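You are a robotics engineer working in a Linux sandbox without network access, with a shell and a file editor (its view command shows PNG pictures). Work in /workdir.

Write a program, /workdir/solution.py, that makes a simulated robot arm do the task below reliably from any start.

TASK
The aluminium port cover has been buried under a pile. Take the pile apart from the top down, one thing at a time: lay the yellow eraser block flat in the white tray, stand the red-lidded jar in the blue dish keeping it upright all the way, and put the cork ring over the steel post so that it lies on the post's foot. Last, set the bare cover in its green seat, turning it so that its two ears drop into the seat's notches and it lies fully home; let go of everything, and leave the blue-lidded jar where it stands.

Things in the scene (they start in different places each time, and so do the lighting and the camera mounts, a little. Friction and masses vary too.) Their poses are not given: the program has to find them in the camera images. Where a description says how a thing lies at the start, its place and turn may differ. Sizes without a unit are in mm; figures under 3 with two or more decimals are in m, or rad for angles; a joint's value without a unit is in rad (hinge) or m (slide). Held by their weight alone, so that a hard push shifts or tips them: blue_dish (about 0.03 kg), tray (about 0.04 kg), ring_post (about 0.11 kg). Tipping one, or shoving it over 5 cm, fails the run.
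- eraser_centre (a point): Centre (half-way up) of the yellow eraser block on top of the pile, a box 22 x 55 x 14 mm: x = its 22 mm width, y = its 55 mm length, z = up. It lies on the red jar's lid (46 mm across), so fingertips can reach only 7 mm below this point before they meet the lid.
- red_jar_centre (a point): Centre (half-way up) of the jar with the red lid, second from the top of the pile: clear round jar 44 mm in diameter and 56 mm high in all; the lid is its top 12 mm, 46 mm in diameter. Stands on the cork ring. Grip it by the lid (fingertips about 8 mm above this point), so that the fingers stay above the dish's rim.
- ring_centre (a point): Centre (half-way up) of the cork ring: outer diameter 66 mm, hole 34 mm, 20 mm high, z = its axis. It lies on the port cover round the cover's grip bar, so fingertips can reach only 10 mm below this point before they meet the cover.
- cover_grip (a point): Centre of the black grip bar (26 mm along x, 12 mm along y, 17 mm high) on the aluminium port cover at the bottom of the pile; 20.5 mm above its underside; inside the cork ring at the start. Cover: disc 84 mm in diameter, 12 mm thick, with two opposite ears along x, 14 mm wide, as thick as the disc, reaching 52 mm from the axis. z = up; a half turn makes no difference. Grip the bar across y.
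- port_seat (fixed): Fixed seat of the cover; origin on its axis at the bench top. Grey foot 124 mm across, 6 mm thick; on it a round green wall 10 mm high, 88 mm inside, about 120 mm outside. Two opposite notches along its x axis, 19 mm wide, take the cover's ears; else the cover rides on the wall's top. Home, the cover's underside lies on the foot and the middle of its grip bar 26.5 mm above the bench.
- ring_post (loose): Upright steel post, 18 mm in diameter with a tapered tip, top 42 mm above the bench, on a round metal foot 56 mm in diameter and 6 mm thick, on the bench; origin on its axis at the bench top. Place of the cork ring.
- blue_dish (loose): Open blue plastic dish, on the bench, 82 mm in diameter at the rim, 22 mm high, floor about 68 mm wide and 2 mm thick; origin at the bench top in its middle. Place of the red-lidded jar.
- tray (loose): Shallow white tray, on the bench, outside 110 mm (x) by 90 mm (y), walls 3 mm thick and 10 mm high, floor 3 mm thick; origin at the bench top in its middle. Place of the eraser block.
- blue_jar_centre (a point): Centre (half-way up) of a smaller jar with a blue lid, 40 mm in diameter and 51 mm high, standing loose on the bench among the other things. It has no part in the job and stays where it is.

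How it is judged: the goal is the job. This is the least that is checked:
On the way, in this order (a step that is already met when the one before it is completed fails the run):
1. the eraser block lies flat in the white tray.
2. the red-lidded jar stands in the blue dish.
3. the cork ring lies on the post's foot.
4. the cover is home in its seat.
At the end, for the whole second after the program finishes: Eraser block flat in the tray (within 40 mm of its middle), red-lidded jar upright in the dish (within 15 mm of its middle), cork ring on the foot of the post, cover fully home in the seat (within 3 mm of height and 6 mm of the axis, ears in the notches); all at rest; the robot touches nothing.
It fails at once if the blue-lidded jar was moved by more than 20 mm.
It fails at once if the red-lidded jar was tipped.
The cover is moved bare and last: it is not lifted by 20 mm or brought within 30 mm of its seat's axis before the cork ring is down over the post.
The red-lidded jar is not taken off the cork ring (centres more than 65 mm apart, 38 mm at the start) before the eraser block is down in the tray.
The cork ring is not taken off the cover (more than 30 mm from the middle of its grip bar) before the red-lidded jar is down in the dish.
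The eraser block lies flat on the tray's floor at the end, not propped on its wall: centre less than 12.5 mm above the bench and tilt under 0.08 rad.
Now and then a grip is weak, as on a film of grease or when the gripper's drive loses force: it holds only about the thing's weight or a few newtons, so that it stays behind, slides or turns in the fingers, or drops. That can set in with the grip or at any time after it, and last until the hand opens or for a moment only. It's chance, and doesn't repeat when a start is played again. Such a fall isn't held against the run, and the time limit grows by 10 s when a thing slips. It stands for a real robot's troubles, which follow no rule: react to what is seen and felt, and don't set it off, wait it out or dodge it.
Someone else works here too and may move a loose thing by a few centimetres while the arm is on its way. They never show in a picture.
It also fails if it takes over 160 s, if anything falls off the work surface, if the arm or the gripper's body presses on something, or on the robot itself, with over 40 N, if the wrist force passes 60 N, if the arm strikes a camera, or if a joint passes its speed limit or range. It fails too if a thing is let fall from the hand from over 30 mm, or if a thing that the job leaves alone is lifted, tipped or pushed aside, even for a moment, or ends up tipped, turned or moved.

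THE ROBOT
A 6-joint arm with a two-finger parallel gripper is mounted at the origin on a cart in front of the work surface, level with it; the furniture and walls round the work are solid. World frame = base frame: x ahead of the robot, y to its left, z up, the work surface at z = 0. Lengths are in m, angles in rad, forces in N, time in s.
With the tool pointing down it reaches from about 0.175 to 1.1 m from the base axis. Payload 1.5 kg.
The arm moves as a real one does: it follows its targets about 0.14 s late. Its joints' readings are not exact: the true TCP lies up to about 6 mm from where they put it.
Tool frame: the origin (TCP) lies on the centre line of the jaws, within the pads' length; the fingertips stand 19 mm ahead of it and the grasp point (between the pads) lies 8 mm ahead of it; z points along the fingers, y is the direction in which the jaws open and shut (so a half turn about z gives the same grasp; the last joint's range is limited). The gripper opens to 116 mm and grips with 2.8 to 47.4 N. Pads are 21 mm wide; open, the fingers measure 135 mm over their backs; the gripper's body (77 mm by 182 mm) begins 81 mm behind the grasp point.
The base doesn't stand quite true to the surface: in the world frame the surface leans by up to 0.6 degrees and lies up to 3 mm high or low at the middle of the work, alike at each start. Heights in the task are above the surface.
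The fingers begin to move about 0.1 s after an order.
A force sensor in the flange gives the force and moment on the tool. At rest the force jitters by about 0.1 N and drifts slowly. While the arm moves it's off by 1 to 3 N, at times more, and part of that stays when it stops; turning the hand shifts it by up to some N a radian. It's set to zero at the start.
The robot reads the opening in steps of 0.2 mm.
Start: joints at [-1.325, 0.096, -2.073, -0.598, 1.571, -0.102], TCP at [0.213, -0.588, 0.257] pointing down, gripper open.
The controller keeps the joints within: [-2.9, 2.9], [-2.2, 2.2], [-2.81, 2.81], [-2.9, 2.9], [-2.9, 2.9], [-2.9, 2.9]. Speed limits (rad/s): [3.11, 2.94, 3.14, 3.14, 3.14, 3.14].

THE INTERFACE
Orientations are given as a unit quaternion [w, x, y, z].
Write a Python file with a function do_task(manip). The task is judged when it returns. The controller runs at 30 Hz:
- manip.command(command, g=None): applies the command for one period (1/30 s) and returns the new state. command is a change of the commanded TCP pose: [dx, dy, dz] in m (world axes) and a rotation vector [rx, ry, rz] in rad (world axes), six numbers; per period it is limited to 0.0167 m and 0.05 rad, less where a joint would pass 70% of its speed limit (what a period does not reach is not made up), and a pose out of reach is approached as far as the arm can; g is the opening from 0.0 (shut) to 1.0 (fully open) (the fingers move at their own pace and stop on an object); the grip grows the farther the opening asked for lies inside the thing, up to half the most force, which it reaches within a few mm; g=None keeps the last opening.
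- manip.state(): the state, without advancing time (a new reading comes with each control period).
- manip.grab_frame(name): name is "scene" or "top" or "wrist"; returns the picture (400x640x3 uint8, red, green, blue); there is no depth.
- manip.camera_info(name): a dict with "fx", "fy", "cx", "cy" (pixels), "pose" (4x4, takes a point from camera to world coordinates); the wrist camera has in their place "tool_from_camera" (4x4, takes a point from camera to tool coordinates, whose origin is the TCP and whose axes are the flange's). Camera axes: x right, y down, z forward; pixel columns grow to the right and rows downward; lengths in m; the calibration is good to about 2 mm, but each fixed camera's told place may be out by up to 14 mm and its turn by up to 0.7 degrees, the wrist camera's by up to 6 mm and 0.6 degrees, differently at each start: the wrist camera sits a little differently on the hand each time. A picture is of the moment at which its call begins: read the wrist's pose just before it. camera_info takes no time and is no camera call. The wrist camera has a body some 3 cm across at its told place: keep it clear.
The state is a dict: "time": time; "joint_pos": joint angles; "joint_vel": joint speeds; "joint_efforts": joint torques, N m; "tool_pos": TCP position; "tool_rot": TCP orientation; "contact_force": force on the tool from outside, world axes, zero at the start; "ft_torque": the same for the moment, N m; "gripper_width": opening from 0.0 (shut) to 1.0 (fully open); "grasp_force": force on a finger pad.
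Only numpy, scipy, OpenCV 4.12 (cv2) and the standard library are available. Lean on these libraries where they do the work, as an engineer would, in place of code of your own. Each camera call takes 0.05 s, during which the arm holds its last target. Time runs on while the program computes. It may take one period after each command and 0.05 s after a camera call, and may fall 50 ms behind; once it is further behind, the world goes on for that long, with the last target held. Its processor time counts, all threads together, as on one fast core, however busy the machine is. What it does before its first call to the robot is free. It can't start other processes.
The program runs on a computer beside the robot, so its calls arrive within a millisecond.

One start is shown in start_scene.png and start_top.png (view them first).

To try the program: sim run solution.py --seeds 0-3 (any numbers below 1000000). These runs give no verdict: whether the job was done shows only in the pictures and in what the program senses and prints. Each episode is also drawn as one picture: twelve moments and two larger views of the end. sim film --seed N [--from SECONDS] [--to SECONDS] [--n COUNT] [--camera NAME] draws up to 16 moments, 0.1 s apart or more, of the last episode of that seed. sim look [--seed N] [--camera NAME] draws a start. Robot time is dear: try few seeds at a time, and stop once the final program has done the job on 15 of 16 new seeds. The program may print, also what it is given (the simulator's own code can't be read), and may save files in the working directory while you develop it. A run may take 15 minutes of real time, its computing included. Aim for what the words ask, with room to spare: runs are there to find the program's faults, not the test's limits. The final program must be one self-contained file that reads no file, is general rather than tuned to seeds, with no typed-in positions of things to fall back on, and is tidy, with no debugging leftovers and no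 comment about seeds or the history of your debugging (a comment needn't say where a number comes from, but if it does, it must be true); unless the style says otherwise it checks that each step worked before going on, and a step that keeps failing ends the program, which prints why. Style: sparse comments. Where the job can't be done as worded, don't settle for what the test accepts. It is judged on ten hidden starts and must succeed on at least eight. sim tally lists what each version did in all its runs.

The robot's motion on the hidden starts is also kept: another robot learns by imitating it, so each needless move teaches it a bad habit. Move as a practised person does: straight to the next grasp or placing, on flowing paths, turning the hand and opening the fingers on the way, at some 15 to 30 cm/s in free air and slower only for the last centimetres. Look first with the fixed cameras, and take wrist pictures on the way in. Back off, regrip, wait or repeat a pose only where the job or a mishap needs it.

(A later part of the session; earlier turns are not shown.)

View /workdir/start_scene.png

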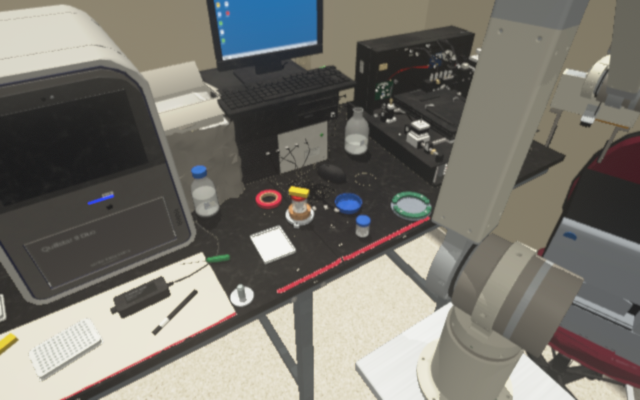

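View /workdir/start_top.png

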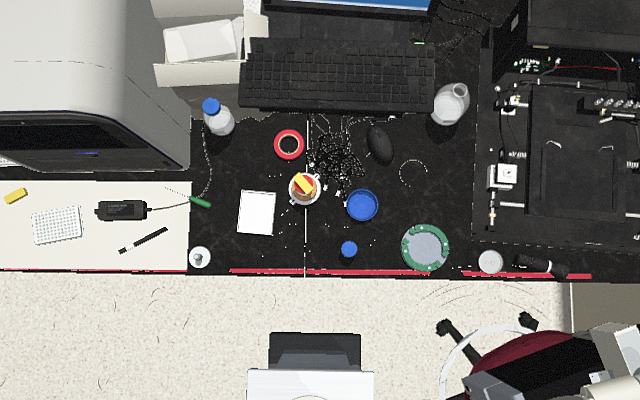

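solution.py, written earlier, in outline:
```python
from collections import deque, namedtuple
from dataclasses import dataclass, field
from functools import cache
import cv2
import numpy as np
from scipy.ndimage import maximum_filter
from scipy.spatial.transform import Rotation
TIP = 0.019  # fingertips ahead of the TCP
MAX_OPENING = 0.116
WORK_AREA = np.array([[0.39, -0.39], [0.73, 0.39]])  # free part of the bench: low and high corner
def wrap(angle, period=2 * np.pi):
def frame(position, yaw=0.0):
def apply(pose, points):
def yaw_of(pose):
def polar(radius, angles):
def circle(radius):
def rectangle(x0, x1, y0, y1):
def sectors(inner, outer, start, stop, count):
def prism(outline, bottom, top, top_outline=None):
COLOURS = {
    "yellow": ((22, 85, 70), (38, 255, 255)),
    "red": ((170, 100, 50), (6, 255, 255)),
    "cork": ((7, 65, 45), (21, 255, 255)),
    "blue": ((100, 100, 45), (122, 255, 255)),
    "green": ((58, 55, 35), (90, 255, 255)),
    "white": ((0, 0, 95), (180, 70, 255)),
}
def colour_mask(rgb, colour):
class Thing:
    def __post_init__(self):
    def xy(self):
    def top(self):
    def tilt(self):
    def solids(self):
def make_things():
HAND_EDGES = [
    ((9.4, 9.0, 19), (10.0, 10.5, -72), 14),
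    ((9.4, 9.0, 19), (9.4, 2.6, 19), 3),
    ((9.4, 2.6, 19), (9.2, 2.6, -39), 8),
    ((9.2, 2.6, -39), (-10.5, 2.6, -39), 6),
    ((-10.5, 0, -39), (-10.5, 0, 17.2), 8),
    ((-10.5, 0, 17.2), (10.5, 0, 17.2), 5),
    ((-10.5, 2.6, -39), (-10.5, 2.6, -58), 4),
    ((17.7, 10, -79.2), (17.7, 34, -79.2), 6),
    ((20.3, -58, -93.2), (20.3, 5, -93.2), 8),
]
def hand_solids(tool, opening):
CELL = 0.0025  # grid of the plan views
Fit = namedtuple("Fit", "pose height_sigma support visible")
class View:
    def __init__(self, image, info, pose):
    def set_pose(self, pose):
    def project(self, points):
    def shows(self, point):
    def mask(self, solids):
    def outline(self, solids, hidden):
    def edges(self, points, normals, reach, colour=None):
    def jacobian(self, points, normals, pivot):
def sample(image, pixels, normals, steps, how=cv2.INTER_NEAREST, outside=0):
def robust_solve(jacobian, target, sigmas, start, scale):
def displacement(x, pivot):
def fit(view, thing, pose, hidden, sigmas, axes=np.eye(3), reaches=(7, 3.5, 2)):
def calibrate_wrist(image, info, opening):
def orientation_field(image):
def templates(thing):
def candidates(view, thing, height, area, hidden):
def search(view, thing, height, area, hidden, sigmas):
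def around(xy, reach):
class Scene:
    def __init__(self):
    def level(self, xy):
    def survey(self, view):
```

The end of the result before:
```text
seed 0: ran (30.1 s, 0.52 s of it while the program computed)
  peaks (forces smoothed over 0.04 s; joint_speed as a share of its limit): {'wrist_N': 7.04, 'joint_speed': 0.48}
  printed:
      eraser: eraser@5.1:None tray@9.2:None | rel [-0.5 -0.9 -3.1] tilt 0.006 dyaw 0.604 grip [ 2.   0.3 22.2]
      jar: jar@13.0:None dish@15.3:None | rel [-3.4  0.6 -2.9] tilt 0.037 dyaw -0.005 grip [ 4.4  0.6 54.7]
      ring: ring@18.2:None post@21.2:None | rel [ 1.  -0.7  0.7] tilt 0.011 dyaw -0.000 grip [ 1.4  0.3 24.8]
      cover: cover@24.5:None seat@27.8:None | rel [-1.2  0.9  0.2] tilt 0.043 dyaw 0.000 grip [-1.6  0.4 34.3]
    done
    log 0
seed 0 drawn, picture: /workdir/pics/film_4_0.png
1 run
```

View /workdir/pics/film_4_0.png

```bash
cd /workdir; cat > show.py <<'E'
import sys,pickle,numpy as np,cv2
from solution import *
np.set_printoptions(precision=1,suppress=True,linewidth=220)
L=pickle.load(open(f'logs/{sys.argv[1]}.pk','rb'));mode=sys.argv[2];t0,t1=map(float,sys.argv[3:5]) if len(sys.argv)>4 else (0,999)
def tool(s):
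    W=frame(s['tool_pos']);W[:3,:3]=Rotation.from_quat(s['tool_rot'],scalar_first=True).as_matrix();return W
th=make_things();F=[f for f in L['fr'] if f['name']=='wrist' and t0<=f['st']['time']<=t1]
if 't' in mode:
  for f in F:
    if 'poses' not in f:continue
    n=f.get('target');print('%.2f'%f['st']['time'],f['st']['tool_pos']*1000,n,f.get('ok'),f['poses'][n][:3,3]*1000 if n else '','%.1f'%np.degrees(yaw_of(f['poses'][n])) if n else '','lev %.1f'%(f['level']*1000),(f['grip'][:3,3]*1000,np.degrees(f['grip'][:2,2])) if f['held'] else '',f['seen'])
if 's' in mode:
  for s,c,g,lead,sent in L['st']:
    if t0<=s['time']<=t1 and lead is not None:print('%.2f'%s['time'],s['tool_pos']*1000,sent[:3]*1000,lead[:3]*1000,s['contact_force'],'%.1f %.1f'%(s['gripper_width']*116,s['grasp_force']))
if 'i' in mode:
  O=[];F=[F[int(i)] for i in np.linspace(0,len(F)-1,min(len(F),12))]
  for f in F:
    b=f['im'][:,:,::-1].copy()
    if 'poses' in f:
      v=View(f['im'],f['info'],tool(f['st'])@f['mount'])
      for n,t in th.items():
        if v.shows(f['poses'][n][:3,3]):
          for p in v.project(v.outline([apply(f['poses'][n],p) for p in t.parts],np.zeros((400,640),'u1'))[0])[::2]: cv2.circle(b,tuple(map(int,np.rint(p))),0,(255,0,255) if n in f['seen'] or n==f['held'] else (255,255,0),-1)
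    cv2.putText(b,'%.2f'%f['st']['time'],(5,390),0,.7,(0,255,255),2);O.append(b)
  O+=[O[0]*0]*(-len(O)%3);cv2.imwrite('m.png',np.vstack([np.hstack(O[i:i+3]) for i in range(0,len(O),3)]))
if 'p' in mode:
  S=[s[0] for s in L['st'] if t0<=s[0]['time']<=t1];t=np.array([s['time'] for s in S]);p=np.array([s['tool_pos'] for s in S]);v=np.linalg.norm(np.gradient(p,t,axis=0),axis=1)
  yaw=np.unwrap([yaw_of(tool(s)) for s in S]);im=np.full((900,1800,3),255,'u1');X=(t-t[0])/(t[-1]-t[0])*1790
  for k in range(int(t[0])+1,int(t[-1])+1):x=int((k-t[0])/(t[-1]-t[0])*1790);cv2.line(im,(x,0),(x,900),(220,220,220));cv2.putText(im,str(k),(x,12),0,.4,(0,0,0))
  for y0,sc,d,c in((250,600,v,(0,0,255)),(500,1000,p[:,2],(255,0,0)),(600,30,yaw,(0,150,0)),(780,8,np.array([s['contact_force'][2] for s in S]),(0,0,0)),(890,100,np.array([s['gripper_width'] for s in S]),(200,0,200)),(890,3,np.array([s['grasp_force'] for s in S]),(0,150,200))):
    cv2.line(im,(0,y0),(1800,y0),(180,180,180));cv2.polylines(im,[np.c_[X,y0-sc*d].astype('i4')],False,c,1,cv2.LINE_AA)
  cv2.imwrite('p.png',im)
E
python3 show.py 0 tp; python3 show.py 0 i 12 29
```

View /workdir/p.png

View /workdir/m.png

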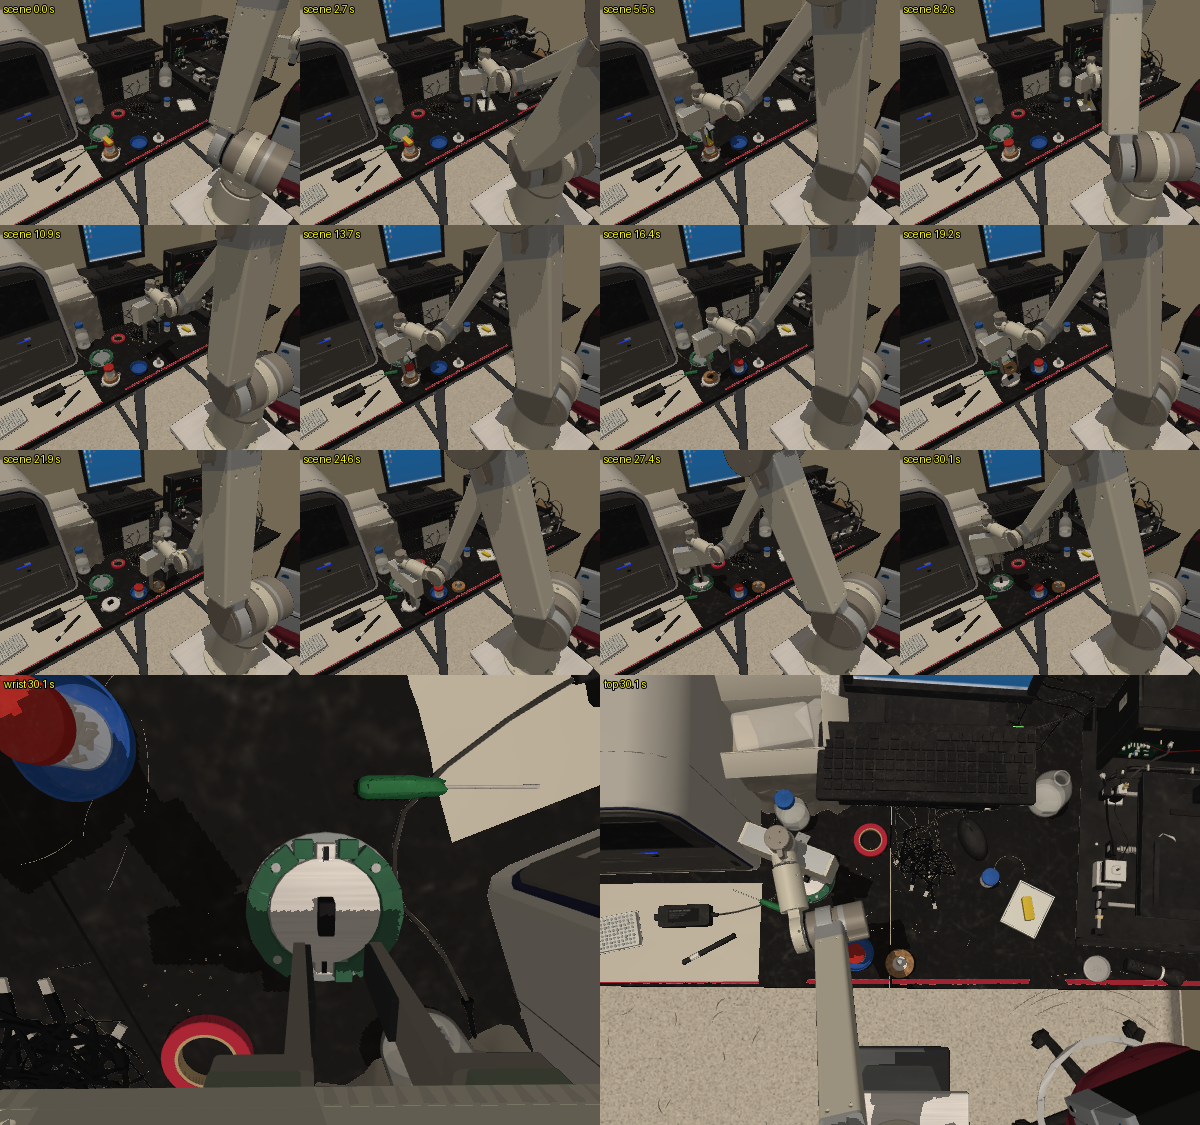

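```text
3.15 [418.4  36.3 179. ] eraser True [484.5 242.5  89.5] 8.4 lev 5.2  ['eraser', 'ring', 'cover', 'dish', 'post']
3.60 [456.6 154.8 164.9] eraser True [483.9 240.7  91.3] 8.0 lev 4.9  ['eraser', 'cover', 'dish', 'post']
3.88 [475.9 221.9 155.5] eraser True [484.1 240.3  91.8] 8.1 lev 4.1  ['eraser', 'jar', 'cover', 'dish', 'post']
4.17 [482.6 239.8 134.3] eraser True [483.7 240.1  91.4] 7.9 lev 3.4  ['eraser', 'jar', 'cover', 'dish', 'post']
5.95 [492.3 215.6 133.7] tray False [ 564.8 -302.1    0. ] 152.7 lev 3.4 (array([ 2.3,  0.4, 21.4]), array([-0.2, -0. ])) ['jar', 'cover', 'dish', 'post']
6.65 [515.7  38.  126. ] tray False [ 564.8 -302.1    0. ] 152.7 lev 2.6 (array([ 2.4,  0.3, 21.7]), array([-0.8,  0. ])) ['jar', 'ring', 'cover', 'dish']
7.22 [ 531.4 -103.6  101.3] tray True [ 570.2 -302.5    3.4] 152.8 lev 1.6 (array([ 2.4,  0.3, 21.3]), array([ 0., -0.])) ['tray', 'dish', 'post', 'blue jar']
7.70 [ 553.7 -237.1   79.1] tray True [ 570.2 -302.6    3.6] 153.0 lev 2.7 (array([ 2.4,  0.3, 21.3]), array([ 0.3, -0. ])) ['tray', 'post', 'blue jar']
7.98 [ 565.3 -295.6   61. ] tray True [ 570.3 -302.4    4.2] 153.1 lev 3.1 (array([ 2. ,  0.1, 22.1]), array([-0.2,  0. ])) ['tray', 'blue jar']
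8.27 [ 567.3 -302.5   42.6] tray True [ 570.3 -302.4    4.3] 153.1 lev 3.0 (array([ 2. ,  0.3, 22.2]), array([-0.8,  0. ])) ['tray', 'blue jar']
9.55 [ 566.5 -301.7   25.9] None None   lev 2.8  ['tray']
11.10 [514.7  32.1 141.3] jar True [482.1 240.4  32.4] -0.0 lev 2.4  ['jar', 'ring', 'cover', 'dish', 'post']
11.55 [490.5 155.3 140.7] jar True [483.  238.5  33.9] -0.0 lev 3.2  ['jar', 'ring', 'cover', 'dish', 'post']
11.83 [480.7 222.5 135.9] jar True [483.3 237.8  34.4] -0.0 lev 2.9  ['jar', 'cover', 'dish', 'post']
12.12 [481.6 237.  116.8] jar True [483.  237.6  34.3] -0.0 lev 2.7  ['jar', 'cover', 'dish', 'post']
13.63 [480.7 237.3  89.4] dish True [464.2  98.3   3.5] -0.0 lev 2.8 (array([ 2.9,  0.4, 55. ]), array([-1.4,  0. ])) ['cover', 'dish', 'post']
14.12 [472.5 148.6 115.6] dish True [464.8  98.    3.2] -0.0 lev 3.5 (array([ 3.7,  0.6, 55.1]), array([-2.5, -0. ])) ['ring', 'cover', 'dish', 'post']
14.40 [465.4 101.9 104.2] dish True [465.2  98.5   5. ] -0.0 lev 3.8 (array([ 4.3,  0.6, 54.9]), array([-3.1, -0. ])) ['ring', 'cover', 'dish', 'post']
14.68 [460.7  97.   87.3] dish True [465.2  98.5   5.3] -0.0 lev 3.8 (array([ 4.4,  0.6, 54.7]), array([-3.1, -0. ])) ['ring', 'cover', 'dish', 'post']
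15.67 [461.4  99.6  59.8] None None   lev 3.8  ['dish']
16.12 [465.7 116.1  97.7] ring True [483.8 238.5  16.3] 0.0 lev 3.7  ['jar', 'ring', 'cover', 'dish', 'post']
16.40 [477.9 185.3 101.5] ring True [483.8 238.5  16.7] 0.0 lev 3.9  ['ring', 'cover', 'dish', 'post']
16.68 [484.1 236.   77.9] ring True [483.5 238.7  16.5] 0.0 lev 3.6  ['jar', 'ring', 'cover']
16.97 [484.4 239.7  61.3] ring True [483.5 238.8  16.7] 0.0 lev 3.5  ['jar', 'ring', 'cover']
19.12 [482.3 236.9  78.2] post True [439.4  -2.8   1.9] 0.0 lev 3.8 (array([ 1.9,  0.3, 23.7]), array([ 0.9, -0. ])) ['jar', 'cover', 'dish', 'post']
19.60 [467.4 140.5 106.1] post True [439.9  -2.9   1.2] 0.0 lev 3.6 (array([ 1.6,  0.3, 24.5]), array([ 1., -0.])) ['cover', 'dish', 'post']
19.92 [451.3  55.4 106.3] post True [440.5  -2.1   2.2] 0.0 lev 3.4 (array([ 1.8,  0.3, 24.2]), array([1.2, 0. ])) ['jar', 'cover', 'dish', 'post']
20.20 [444.2   2.   96.6] post True [440.4  -2.1   2. ] 0.0 lev 3.1 (array([ 1.4,  0.3, 24.8]), array([1.1, 0. ])) ['jar', 'cover', 'dish', 'post']
20.48 [439.9  -2.6  76.5] post True [440.2  -2.4   1.7] 0.0 lev 3.0 (array([ 1.4,  0.3, 24.8]), array([1.1, 0. ])) ['jar', 'dish', 'post']
21.60 [440.4  -3.2  29.9] None None   lev 3.0  []
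22.22 [443.2  12.9  98.3] cover True [484.  240.3   2.8] 98.2 lev 2.9  ['jar', 'ring', 'cover', 'dish']
22.70 [459.8  98.6 102.9] cover True [484.5 238.4   4. ] 98.2 lev 3.3  ['jar', 'cover', 'dish']
23.15 [476.  180.6 100.5] cover True [484.8 238.3   5.1] 98.2 lev 4.1  ['jar', 'cover', 'seat']
23.43 [483.8 224.1  85. ] cover True [485.1 238.1   4.6] 98.1 lev 4.0  ['cover', 'seat']
23.72 [484.5 236.9  62.5] cover True [485.3 237.9   4.1] 98.1 lev 3.9  ['cover', 'seat']
25.10 [485.9 236.9  40.1] seat True [644.3 212.4   5.9] 158.3 lev 3.9 (array([-0.7,  0.3, 34.2]), array([-1.2,  0. ])) ['seat']
25.58 [528.  230.9  93.6] seat True [644.3 212.4   6.3] 158.3 lev 4.0 (array([-0.6,  0.2, 34. ]), array([-1.5,  0.1])) ['jar', 'dish', 'seat']
25.93 [587.2 220.9  93.9] seat True [645.3 212.4   5.1] 158.2 lev 4.2 (array([-0.6,  0.2, 34.1]), array([-1.6,  0.1])) ['jar', 'dish', 'seat']
26.22 [634.5 213.8  90.2] seat True [644.9 212.8   5.8] 158.6 lev 4.6 (array([-1.1,  0.3, 34.3]), array([-2.8,  0.1])) ['jar', 'dish', 'seat']
26.50 [643.7 211.5  67.1] seat True [644.7 212.9   5.7] 158.3 lev 4.2 (array([-1.6,  0.4, 34.3]), array([-4.6,  0.2])) ['seat']
28.18 [641.3 214.   46.4] None None   lev 4.1  ['seat']
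```

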